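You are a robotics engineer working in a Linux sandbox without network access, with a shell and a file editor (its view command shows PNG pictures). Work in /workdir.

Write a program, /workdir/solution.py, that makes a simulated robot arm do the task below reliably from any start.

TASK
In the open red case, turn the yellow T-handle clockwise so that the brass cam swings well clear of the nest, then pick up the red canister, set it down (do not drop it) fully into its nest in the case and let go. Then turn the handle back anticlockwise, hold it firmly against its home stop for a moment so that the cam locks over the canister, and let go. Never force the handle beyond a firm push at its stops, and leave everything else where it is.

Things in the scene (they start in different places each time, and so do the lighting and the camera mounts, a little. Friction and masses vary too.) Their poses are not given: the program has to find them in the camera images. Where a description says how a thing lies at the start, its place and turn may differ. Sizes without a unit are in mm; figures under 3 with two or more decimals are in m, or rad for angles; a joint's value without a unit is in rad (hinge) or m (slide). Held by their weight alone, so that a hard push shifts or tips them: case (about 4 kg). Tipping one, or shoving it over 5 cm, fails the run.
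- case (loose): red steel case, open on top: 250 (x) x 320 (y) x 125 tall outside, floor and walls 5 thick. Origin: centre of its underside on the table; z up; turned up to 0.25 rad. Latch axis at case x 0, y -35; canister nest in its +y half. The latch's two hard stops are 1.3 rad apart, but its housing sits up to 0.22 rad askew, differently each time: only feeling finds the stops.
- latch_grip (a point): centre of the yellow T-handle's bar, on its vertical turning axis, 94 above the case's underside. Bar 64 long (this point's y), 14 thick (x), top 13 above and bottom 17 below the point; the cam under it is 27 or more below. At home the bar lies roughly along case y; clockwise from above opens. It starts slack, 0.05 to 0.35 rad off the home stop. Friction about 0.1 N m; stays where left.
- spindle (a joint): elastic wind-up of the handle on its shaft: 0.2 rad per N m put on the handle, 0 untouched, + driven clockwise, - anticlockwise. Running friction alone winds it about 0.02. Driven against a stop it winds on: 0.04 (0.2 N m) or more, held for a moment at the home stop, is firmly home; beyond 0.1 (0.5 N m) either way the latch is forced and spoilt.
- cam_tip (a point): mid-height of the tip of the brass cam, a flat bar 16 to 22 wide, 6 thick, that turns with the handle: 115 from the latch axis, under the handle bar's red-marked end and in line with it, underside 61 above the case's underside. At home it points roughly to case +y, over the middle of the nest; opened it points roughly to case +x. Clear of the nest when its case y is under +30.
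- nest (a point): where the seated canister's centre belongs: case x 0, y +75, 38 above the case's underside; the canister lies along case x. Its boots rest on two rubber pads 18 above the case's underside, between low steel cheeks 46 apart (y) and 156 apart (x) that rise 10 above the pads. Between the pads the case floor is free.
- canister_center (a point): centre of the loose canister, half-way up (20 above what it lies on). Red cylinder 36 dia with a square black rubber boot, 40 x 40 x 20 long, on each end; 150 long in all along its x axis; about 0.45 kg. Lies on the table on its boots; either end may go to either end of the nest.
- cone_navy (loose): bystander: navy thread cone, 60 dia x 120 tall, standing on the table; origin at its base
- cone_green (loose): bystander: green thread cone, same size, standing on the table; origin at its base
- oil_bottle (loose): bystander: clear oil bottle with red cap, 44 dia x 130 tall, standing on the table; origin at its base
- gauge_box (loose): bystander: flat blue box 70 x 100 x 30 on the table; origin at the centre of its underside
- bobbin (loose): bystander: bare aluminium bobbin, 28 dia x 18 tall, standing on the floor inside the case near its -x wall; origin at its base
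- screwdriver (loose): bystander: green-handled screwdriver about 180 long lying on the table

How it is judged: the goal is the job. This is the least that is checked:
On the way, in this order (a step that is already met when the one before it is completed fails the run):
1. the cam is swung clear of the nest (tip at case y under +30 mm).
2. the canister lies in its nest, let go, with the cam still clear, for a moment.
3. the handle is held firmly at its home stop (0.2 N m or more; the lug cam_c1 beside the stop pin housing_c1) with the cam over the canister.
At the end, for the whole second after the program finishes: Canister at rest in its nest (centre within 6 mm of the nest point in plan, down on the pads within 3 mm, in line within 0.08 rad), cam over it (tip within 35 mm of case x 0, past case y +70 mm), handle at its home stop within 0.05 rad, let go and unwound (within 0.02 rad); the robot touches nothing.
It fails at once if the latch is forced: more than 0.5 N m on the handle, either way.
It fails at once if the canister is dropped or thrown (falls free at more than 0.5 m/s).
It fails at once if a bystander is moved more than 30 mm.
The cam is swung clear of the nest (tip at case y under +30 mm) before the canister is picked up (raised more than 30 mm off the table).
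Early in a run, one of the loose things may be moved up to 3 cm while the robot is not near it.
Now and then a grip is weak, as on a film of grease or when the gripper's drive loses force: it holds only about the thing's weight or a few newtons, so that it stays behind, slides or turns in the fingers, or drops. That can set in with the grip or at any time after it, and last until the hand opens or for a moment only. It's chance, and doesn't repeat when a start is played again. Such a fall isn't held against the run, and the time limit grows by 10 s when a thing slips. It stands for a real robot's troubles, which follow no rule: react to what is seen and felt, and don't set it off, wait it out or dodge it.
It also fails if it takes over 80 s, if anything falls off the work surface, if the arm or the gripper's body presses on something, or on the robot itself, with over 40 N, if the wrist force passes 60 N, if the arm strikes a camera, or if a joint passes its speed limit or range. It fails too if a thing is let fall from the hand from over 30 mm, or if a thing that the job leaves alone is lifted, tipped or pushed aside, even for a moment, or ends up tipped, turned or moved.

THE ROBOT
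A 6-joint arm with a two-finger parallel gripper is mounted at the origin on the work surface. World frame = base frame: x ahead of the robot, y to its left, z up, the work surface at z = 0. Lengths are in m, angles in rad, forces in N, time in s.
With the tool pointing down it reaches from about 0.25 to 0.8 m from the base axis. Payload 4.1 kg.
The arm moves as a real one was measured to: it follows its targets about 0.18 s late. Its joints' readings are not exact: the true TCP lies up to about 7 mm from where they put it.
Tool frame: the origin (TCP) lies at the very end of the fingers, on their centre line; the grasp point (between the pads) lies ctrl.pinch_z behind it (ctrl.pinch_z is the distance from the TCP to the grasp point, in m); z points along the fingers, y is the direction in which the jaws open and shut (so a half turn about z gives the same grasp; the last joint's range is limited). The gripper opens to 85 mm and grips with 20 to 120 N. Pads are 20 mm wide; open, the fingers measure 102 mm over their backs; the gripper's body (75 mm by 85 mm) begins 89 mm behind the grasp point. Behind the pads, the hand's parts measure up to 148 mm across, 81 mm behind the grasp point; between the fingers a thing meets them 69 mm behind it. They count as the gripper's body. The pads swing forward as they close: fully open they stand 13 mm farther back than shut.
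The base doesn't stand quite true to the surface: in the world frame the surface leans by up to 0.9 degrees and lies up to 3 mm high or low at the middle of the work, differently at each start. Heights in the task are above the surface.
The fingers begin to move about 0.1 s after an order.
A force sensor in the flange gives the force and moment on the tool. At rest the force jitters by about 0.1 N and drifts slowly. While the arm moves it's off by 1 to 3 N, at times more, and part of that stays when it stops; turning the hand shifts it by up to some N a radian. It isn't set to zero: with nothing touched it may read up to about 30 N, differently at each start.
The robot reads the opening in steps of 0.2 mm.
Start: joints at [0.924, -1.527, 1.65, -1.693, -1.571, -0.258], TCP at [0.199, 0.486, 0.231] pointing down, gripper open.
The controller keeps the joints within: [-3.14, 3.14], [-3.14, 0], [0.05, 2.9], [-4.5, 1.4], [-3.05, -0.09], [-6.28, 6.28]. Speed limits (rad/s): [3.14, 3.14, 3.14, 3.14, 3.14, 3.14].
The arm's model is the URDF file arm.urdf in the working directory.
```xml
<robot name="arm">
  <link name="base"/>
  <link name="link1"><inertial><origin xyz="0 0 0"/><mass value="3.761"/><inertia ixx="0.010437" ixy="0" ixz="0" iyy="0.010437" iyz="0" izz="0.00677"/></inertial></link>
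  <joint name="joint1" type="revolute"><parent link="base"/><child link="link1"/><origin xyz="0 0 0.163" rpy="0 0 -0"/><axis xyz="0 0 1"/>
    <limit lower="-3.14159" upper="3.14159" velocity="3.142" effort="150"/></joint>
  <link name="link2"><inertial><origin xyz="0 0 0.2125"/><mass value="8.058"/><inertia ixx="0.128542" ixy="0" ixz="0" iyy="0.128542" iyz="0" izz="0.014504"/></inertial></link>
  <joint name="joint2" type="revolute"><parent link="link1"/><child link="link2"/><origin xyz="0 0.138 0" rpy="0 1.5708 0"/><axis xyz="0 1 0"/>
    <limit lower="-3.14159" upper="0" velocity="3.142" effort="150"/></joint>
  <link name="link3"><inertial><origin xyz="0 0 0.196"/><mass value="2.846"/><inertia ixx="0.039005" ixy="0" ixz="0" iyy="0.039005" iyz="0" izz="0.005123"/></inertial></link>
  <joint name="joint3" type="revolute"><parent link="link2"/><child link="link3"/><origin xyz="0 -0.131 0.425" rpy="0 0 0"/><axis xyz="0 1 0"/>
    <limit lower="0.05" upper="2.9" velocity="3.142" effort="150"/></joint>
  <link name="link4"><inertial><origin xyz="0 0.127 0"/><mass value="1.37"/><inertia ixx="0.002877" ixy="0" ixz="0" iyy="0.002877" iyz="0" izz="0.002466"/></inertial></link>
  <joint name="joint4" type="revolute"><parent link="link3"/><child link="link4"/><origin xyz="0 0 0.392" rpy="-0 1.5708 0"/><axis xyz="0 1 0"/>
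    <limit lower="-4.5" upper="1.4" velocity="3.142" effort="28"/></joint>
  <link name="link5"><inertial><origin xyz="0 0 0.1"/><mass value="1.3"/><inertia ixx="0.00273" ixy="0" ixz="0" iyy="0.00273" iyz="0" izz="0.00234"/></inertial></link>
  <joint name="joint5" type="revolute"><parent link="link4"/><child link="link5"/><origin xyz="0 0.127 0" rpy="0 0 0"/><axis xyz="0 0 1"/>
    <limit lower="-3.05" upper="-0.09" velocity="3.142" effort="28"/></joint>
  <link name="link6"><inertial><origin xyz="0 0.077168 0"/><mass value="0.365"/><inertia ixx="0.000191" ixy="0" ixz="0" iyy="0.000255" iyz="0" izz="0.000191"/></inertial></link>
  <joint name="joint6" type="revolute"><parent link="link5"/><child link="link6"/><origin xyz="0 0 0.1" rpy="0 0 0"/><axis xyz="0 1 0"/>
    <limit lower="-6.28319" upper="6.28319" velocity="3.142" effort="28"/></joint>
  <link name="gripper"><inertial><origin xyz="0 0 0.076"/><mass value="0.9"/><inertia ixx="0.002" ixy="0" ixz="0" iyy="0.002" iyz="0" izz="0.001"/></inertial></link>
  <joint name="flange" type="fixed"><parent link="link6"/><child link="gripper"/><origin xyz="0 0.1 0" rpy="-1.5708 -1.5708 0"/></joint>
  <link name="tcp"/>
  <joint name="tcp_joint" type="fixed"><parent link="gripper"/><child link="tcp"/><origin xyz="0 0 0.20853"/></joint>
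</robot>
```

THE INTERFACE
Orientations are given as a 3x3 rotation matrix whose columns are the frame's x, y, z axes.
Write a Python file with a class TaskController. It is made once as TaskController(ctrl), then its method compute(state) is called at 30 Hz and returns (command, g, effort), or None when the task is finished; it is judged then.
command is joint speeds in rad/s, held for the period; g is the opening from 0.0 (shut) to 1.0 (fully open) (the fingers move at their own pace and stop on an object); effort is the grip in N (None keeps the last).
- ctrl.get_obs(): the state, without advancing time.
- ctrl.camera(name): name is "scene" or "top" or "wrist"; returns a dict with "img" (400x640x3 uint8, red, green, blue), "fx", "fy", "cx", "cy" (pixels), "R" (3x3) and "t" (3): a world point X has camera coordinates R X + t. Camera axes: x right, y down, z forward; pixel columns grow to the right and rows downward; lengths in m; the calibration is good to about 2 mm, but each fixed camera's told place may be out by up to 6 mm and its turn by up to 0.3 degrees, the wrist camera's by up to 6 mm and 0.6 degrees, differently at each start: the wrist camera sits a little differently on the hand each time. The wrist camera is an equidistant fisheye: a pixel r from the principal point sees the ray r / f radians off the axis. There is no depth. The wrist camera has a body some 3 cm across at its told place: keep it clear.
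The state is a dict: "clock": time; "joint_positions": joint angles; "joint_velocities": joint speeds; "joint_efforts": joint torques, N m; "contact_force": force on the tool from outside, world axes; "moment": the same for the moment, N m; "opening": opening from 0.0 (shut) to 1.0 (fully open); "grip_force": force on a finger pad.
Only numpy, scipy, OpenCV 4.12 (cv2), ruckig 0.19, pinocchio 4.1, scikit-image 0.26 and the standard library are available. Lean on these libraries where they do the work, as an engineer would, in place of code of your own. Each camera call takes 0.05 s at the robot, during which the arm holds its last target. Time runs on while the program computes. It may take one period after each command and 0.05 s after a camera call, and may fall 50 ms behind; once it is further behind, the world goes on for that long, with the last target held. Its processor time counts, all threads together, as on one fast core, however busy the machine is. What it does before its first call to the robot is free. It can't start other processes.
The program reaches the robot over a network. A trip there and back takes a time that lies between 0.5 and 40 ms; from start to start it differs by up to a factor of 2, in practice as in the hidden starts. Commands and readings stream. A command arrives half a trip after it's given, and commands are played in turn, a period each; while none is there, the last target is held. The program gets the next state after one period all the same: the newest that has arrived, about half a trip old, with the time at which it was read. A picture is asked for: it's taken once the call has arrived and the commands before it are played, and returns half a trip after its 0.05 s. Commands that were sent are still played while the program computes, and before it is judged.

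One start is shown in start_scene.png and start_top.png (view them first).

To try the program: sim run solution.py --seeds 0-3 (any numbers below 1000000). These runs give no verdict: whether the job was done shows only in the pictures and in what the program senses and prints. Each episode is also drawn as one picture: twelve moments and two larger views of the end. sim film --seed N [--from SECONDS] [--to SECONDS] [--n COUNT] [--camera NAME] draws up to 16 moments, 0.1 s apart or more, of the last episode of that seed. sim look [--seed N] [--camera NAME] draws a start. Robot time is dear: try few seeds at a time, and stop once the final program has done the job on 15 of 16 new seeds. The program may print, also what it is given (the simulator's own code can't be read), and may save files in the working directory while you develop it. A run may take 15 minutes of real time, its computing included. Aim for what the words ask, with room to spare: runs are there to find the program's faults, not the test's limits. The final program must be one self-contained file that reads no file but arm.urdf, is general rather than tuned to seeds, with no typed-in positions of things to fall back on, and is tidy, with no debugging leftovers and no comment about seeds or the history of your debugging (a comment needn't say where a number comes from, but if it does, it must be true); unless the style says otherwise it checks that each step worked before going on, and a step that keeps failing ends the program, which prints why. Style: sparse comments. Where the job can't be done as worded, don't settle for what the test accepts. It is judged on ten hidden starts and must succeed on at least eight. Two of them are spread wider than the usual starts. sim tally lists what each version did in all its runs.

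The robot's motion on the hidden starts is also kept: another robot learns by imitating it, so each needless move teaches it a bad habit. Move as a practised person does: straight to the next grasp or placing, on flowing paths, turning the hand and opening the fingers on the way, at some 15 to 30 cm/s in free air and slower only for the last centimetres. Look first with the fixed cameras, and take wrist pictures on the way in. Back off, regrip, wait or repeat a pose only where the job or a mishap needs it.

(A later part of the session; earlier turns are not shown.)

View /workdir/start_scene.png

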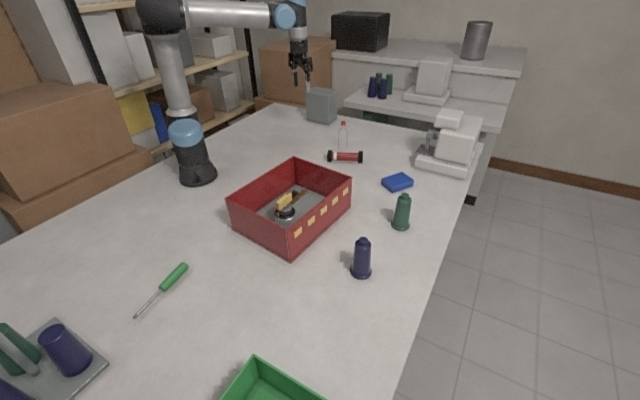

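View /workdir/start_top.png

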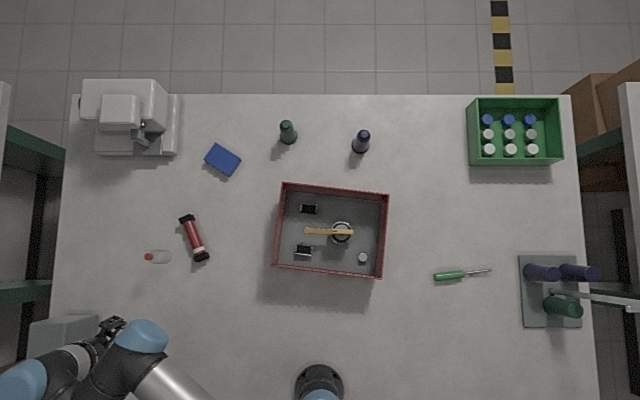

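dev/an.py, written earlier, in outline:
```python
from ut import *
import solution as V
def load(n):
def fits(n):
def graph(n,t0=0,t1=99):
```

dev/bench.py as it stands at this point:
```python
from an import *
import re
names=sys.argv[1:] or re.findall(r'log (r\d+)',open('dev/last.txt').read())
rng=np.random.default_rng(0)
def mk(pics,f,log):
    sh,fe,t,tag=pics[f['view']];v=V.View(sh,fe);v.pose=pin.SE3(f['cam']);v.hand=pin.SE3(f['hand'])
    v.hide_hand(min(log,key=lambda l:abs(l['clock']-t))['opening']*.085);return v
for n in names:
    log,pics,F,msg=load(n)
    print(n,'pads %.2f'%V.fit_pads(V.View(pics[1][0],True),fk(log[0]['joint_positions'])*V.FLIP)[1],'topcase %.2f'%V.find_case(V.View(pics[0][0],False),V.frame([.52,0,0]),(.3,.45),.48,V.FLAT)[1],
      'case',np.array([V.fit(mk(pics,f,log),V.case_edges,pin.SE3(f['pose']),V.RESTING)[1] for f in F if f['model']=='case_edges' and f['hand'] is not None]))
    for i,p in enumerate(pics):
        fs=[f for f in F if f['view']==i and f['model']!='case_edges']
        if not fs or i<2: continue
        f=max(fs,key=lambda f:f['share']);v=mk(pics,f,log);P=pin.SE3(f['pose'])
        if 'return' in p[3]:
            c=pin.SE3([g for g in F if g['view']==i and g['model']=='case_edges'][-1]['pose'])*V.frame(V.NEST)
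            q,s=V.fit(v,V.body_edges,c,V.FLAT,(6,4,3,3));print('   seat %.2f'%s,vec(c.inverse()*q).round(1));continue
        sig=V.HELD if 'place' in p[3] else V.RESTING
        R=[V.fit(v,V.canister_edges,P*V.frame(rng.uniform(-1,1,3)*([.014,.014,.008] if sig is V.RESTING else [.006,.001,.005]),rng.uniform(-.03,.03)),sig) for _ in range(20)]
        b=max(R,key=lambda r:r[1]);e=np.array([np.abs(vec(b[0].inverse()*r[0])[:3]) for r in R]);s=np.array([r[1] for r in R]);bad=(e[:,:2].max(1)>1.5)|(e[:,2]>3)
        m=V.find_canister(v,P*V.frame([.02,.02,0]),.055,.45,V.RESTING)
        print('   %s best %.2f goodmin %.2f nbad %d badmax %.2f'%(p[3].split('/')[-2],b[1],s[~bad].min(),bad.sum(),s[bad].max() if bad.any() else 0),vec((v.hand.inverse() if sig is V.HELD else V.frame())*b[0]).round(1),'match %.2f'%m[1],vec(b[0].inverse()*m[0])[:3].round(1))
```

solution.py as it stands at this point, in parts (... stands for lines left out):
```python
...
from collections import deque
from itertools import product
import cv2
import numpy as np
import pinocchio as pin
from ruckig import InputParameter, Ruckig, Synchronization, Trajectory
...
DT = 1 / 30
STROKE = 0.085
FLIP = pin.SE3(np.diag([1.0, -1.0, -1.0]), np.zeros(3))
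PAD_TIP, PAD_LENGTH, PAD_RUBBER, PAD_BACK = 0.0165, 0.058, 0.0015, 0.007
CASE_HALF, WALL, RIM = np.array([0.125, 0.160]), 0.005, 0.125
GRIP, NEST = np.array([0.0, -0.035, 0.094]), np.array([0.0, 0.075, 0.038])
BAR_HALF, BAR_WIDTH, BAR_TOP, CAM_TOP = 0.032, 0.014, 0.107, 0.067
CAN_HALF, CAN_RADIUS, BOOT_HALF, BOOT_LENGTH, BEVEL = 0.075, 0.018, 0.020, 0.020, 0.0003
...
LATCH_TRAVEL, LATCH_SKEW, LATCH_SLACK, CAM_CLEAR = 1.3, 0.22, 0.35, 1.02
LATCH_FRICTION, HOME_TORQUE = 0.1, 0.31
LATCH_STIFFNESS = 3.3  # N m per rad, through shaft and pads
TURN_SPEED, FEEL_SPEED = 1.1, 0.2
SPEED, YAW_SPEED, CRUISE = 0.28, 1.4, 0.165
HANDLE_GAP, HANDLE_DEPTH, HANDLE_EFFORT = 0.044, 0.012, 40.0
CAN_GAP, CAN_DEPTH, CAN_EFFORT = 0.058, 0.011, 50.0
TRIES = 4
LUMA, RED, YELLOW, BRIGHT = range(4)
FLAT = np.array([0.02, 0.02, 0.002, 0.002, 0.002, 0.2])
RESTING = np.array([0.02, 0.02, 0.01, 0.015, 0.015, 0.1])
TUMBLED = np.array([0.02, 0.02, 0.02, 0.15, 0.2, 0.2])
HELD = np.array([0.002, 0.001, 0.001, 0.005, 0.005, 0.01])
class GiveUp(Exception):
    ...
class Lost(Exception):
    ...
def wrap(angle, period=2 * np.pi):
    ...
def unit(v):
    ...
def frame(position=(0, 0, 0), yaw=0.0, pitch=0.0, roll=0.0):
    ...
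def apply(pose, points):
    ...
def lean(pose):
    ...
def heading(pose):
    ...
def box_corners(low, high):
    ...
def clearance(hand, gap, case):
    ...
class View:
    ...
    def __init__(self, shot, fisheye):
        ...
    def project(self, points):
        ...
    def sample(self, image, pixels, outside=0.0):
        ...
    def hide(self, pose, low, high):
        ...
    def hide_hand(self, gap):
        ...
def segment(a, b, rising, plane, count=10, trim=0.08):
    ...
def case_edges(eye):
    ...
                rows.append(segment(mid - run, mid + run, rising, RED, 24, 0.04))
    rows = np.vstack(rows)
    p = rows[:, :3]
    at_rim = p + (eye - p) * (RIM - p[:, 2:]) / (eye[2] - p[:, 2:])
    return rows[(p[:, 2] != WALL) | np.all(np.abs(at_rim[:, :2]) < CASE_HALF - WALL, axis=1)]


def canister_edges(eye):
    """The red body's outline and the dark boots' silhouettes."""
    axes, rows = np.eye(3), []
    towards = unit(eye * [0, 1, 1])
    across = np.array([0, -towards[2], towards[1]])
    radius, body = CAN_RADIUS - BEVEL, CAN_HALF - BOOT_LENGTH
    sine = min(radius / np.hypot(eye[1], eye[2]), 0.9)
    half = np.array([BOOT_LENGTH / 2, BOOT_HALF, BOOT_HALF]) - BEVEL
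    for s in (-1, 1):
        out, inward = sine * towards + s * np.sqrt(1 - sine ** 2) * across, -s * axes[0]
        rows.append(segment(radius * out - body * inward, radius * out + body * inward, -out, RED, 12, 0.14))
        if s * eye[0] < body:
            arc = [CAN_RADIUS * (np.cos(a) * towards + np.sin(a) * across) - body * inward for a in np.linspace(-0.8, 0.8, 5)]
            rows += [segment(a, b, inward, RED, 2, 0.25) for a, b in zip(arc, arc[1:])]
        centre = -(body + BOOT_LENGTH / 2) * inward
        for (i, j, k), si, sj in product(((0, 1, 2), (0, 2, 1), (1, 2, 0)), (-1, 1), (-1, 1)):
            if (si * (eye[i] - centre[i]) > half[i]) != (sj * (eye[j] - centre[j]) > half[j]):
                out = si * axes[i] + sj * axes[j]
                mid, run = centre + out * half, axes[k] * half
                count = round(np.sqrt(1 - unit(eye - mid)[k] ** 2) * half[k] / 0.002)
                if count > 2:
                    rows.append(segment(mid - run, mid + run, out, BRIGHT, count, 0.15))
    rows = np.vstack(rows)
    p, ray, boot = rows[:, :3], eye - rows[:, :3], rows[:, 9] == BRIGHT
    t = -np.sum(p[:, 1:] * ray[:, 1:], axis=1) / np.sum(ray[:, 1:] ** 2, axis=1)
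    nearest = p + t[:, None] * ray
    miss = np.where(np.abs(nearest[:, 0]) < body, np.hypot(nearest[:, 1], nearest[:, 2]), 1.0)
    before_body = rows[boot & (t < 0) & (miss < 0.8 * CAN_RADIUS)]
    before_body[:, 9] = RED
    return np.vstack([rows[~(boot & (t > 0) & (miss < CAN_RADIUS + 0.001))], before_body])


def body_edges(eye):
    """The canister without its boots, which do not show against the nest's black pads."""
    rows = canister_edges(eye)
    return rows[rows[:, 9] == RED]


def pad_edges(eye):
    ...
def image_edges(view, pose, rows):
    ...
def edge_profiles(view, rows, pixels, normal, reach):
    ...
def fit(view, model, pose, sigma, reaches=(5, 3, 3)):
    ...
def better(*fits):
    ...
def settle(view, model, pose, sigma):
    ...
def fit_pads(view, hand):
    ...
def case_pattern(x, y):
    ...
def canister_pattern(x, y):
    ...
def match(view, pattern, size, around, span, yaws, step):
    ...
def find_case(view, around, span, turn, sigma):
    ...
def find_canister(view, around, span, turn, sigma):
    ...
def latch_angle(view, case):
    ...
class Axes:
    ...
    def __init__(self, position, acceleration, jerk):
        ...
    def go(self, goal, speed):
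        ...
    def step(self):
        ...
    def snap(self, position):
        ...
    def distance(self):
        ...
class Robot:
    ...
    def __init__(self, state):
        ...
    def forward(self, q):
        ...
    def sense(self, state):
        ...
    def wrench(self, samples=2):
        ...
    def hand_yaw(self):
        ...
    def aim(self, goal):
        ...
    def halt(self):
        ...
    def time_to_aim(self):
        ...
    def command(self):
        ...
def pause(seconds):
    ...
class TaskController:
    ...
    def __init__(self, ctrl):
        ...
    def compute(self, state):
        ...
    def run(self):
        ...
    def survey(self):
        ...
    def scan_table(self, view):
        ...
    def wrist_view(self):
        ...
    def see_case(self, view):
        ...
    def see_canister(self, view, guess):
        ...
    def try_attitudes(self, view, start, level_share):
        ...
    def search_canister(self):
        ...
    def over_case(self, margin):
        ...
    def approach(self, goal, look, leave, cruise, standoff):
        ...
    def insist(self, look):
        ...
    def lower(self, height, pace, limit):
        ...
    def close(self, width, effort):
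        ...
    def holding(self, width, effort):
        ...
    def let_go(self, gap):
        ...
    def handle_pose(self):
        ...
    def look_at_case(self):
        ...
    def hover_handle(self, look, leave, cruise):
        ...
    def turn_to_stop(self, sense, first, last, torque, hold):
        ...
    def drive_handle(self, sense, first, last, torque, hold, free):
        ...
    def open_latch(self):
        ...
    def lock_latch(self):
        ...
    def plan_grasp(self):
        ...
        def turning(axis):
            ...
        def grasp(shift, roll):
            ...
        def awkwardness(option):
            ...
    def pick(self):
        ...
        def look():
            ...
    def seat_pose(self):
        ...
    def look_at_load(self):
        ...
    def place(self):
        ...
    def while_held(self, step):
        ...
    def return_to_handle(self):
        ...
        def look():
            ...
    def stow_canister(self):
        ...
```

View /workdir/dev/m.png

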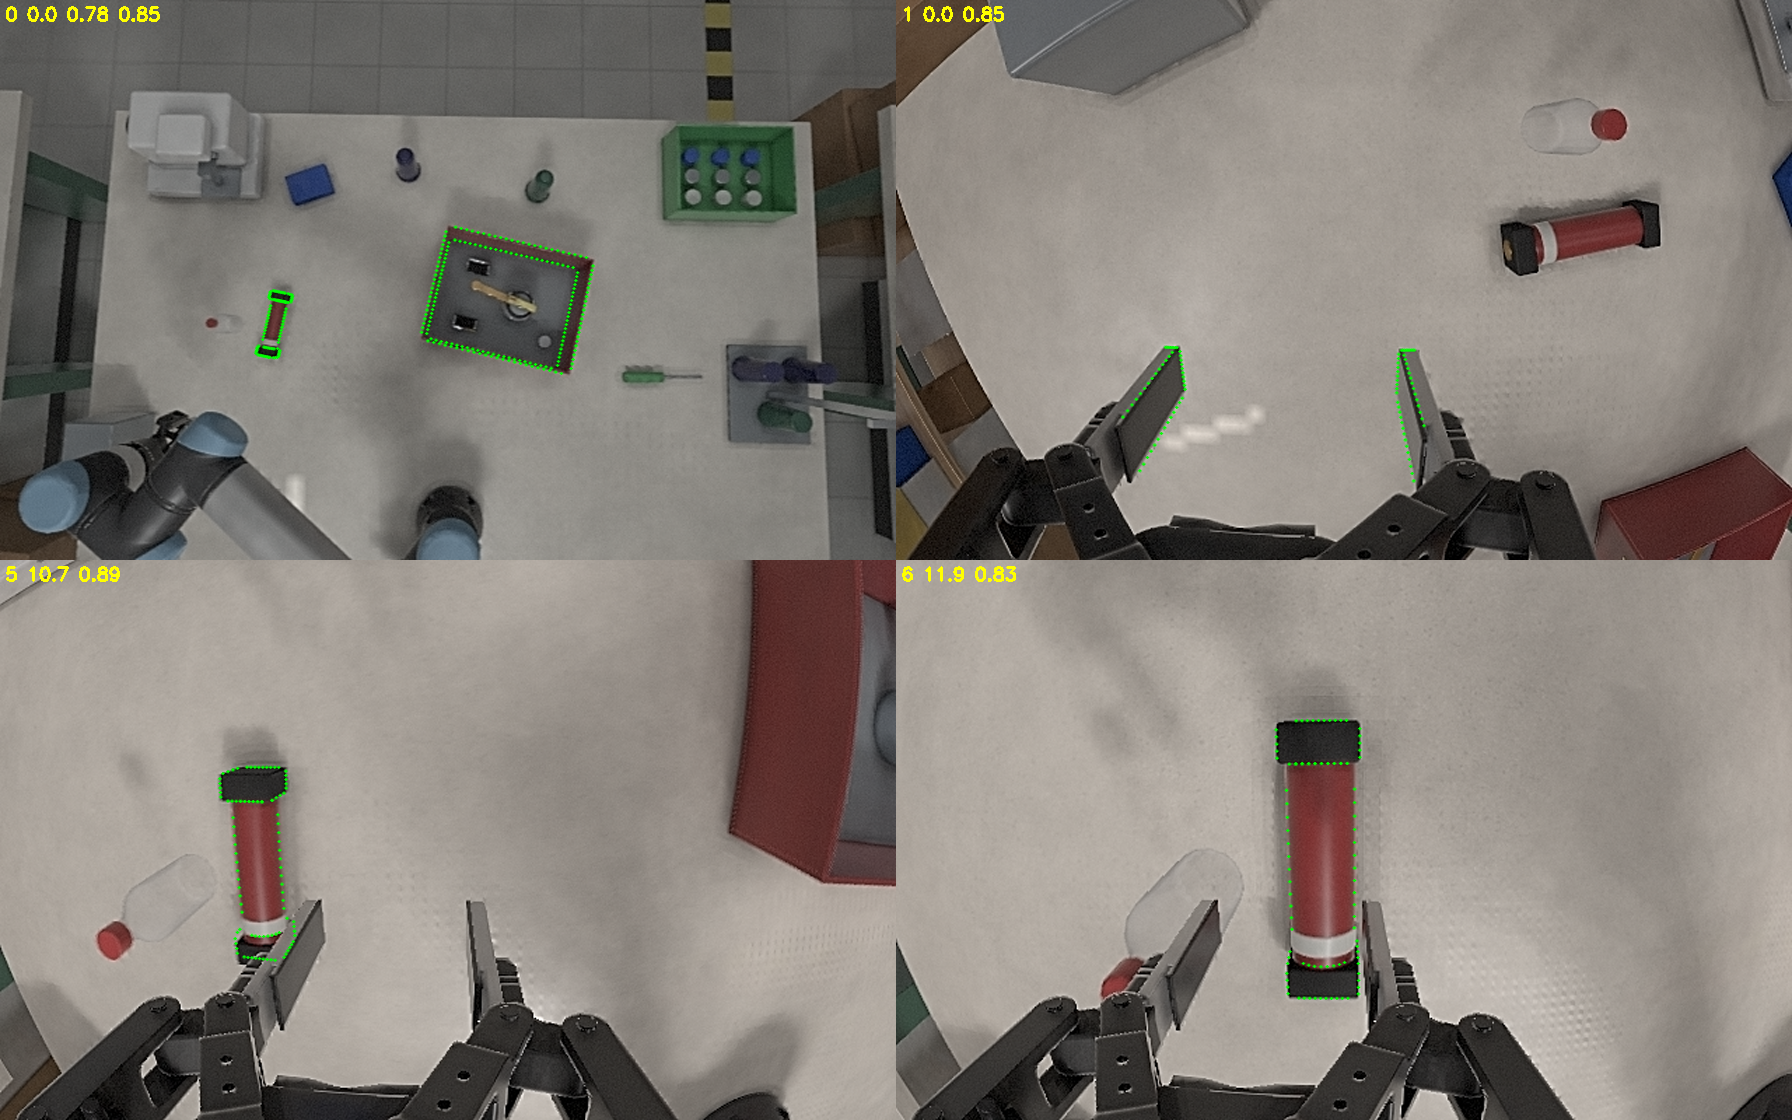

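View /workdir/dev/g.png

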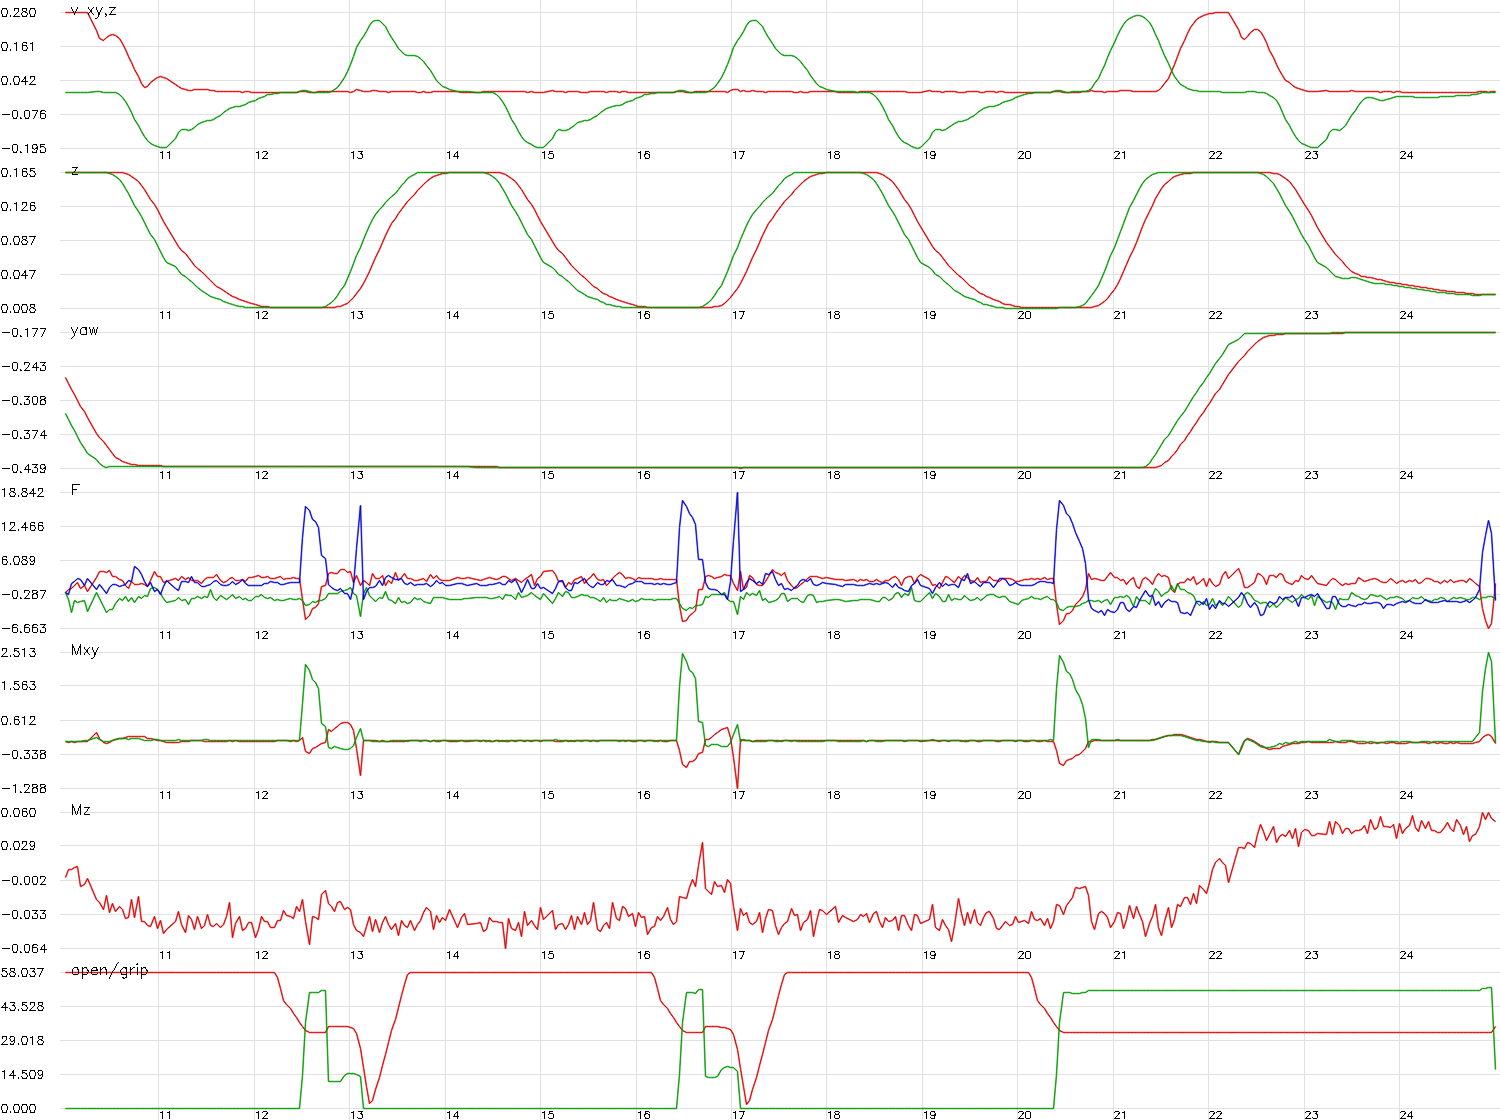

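```bash
cd /workdir; cat > dev/t8.py <<'E'
from an import *
import re,collections
names=re.findall(r'log (r\d+)',open('dev/last.txt').read())
S=collections.defaultdict(list)
for n in names:
    log,pics,F,msg=load(n)
    for i in (5,6,7,8):
        fs=[f for f in F if f['view']==i and f['model']=='canister_edges']
        if not fs: continue
        f=max(fs,key=lambda f:f['share']);sh,fe,t,tag=pics[i];v=V.View(sh,fe);v.pose=pin.SE3(f['cam']);v.hand=pin.SE3(f['hand']);v.hide_hand(min(log,key=lambda l:abs(l['clock']-t))['opening']*.085)
        P=pin.SE3(f['pose']);rows,u,nn,J=V.image_edges(v,P,V.canister_edges(P.actInv(v.pose.translation)))
        r=V.edge_profiles(v,rows,u,nn,4);g=r.argmax(1)-4;st=r.max(1)
        for ro,gg,ss in zip(rows,g,st):
            S[(i,int(ro[9]),'len' if abs(ro[3])>.5 else 'outer' if abs(ro[0])>.06 else 'inner')].append((gg,ss))
for k in sorted(S):
    a=np.array(S[k]);print(k,len(a),'median gap %.1f mean %.2f within %.2f weak %.2f strength %.0f'%(np.median(a[:,0]),a[a[:,1]>4,0].mean(),(np.abs(a[:,0])<=1).mean(),(a[:,1]<4).mean(),np.median(a[:,1])))
tile([im[100:700,350:800] for im in views('r758106',[5,6,9,14],2)],4)
E
python dev/t8.py
```

View /workdir/dev/m.png

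```text
(5, 1, 'inner') 172 median gap 0.0 mean -0.47 within 0.93 weak 0.00 strength 31
(5, 1, 'len') 270 median gap 1.0 mean 0.81 within 0.84 weak 0.06 strength 28
(5, 3, 'inner') 115 median gap 0.0 mean -0.22 within 0.90 weak 0.04 strength 47
(5, 3, 'len') 201 median gap 0.0 mean -0.26 within 0.92 weak 0.01 strength 90
(5, 3, 'outer') 235 median gap 0.0 mean -0.30 within 0.90 weak 0.01 strength 89
(6, 1, 'inner') 204 median gap 0.0 mean -0.38 within 0.89 weak 0.00 strength 30
(6, 1, 'len') 284 median gap 1.0 mean 0.90 within 0.81 weak 0.04 strength 27
(6, 3, 'inner') 176 median gap 0.0 mean -0.06 within 0.97 weak 0.01 strength 52
(6, 3, 'len') 205 median gap 0.0 mean 0.02 within 1.00 weak 0.00 strength 108
(6, 3, 'outer') 254 median gap 0.0 mean 0.07 within 0.97 weak 0.00 strength 103
(7, 1, 'inner') 110 median gap 0.0 mean -0.21 within 0.94 weak 0.00 strength 34
(7, 1, 'len') 141 median gap 0.0 mean 0.42 within 0.74 weak 0.05 strength 27
(7, 3, 'inner') 115 median gap 0.0 mean 0.05 within 0.96 weak 0.01 strength 58
(7, 3, 'len') 126 median gap 0.0 mean -0.10 within 1.00 weak 0.00 strength 114
(7, 3, 'outer') 139 median gap 0.0 mean 0.12 within 0.89 weak 0.00 strength 105
(8, 1, 'inner') 101 median gap 0.0 mean -0.07 within 1.00 weak 0.00 strength 36
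(8, 1, 'len') 126 median gap 0.0 mean -0.14 within 0.83 weak 0.08 strength 34
(8, 3, 'inner') 112 median gap 0.0 mean -0.10 within 0.99 weak 0.00 strength 60
(8, 3, 'len') 118 median gap 0.0 mean 0.22 within 0.80 weak 0.00 strength 93
(8, 3, 'outer') 124 median gap 0.0 mean -0.16 within 0.79 weak 0.04 strength 45
```

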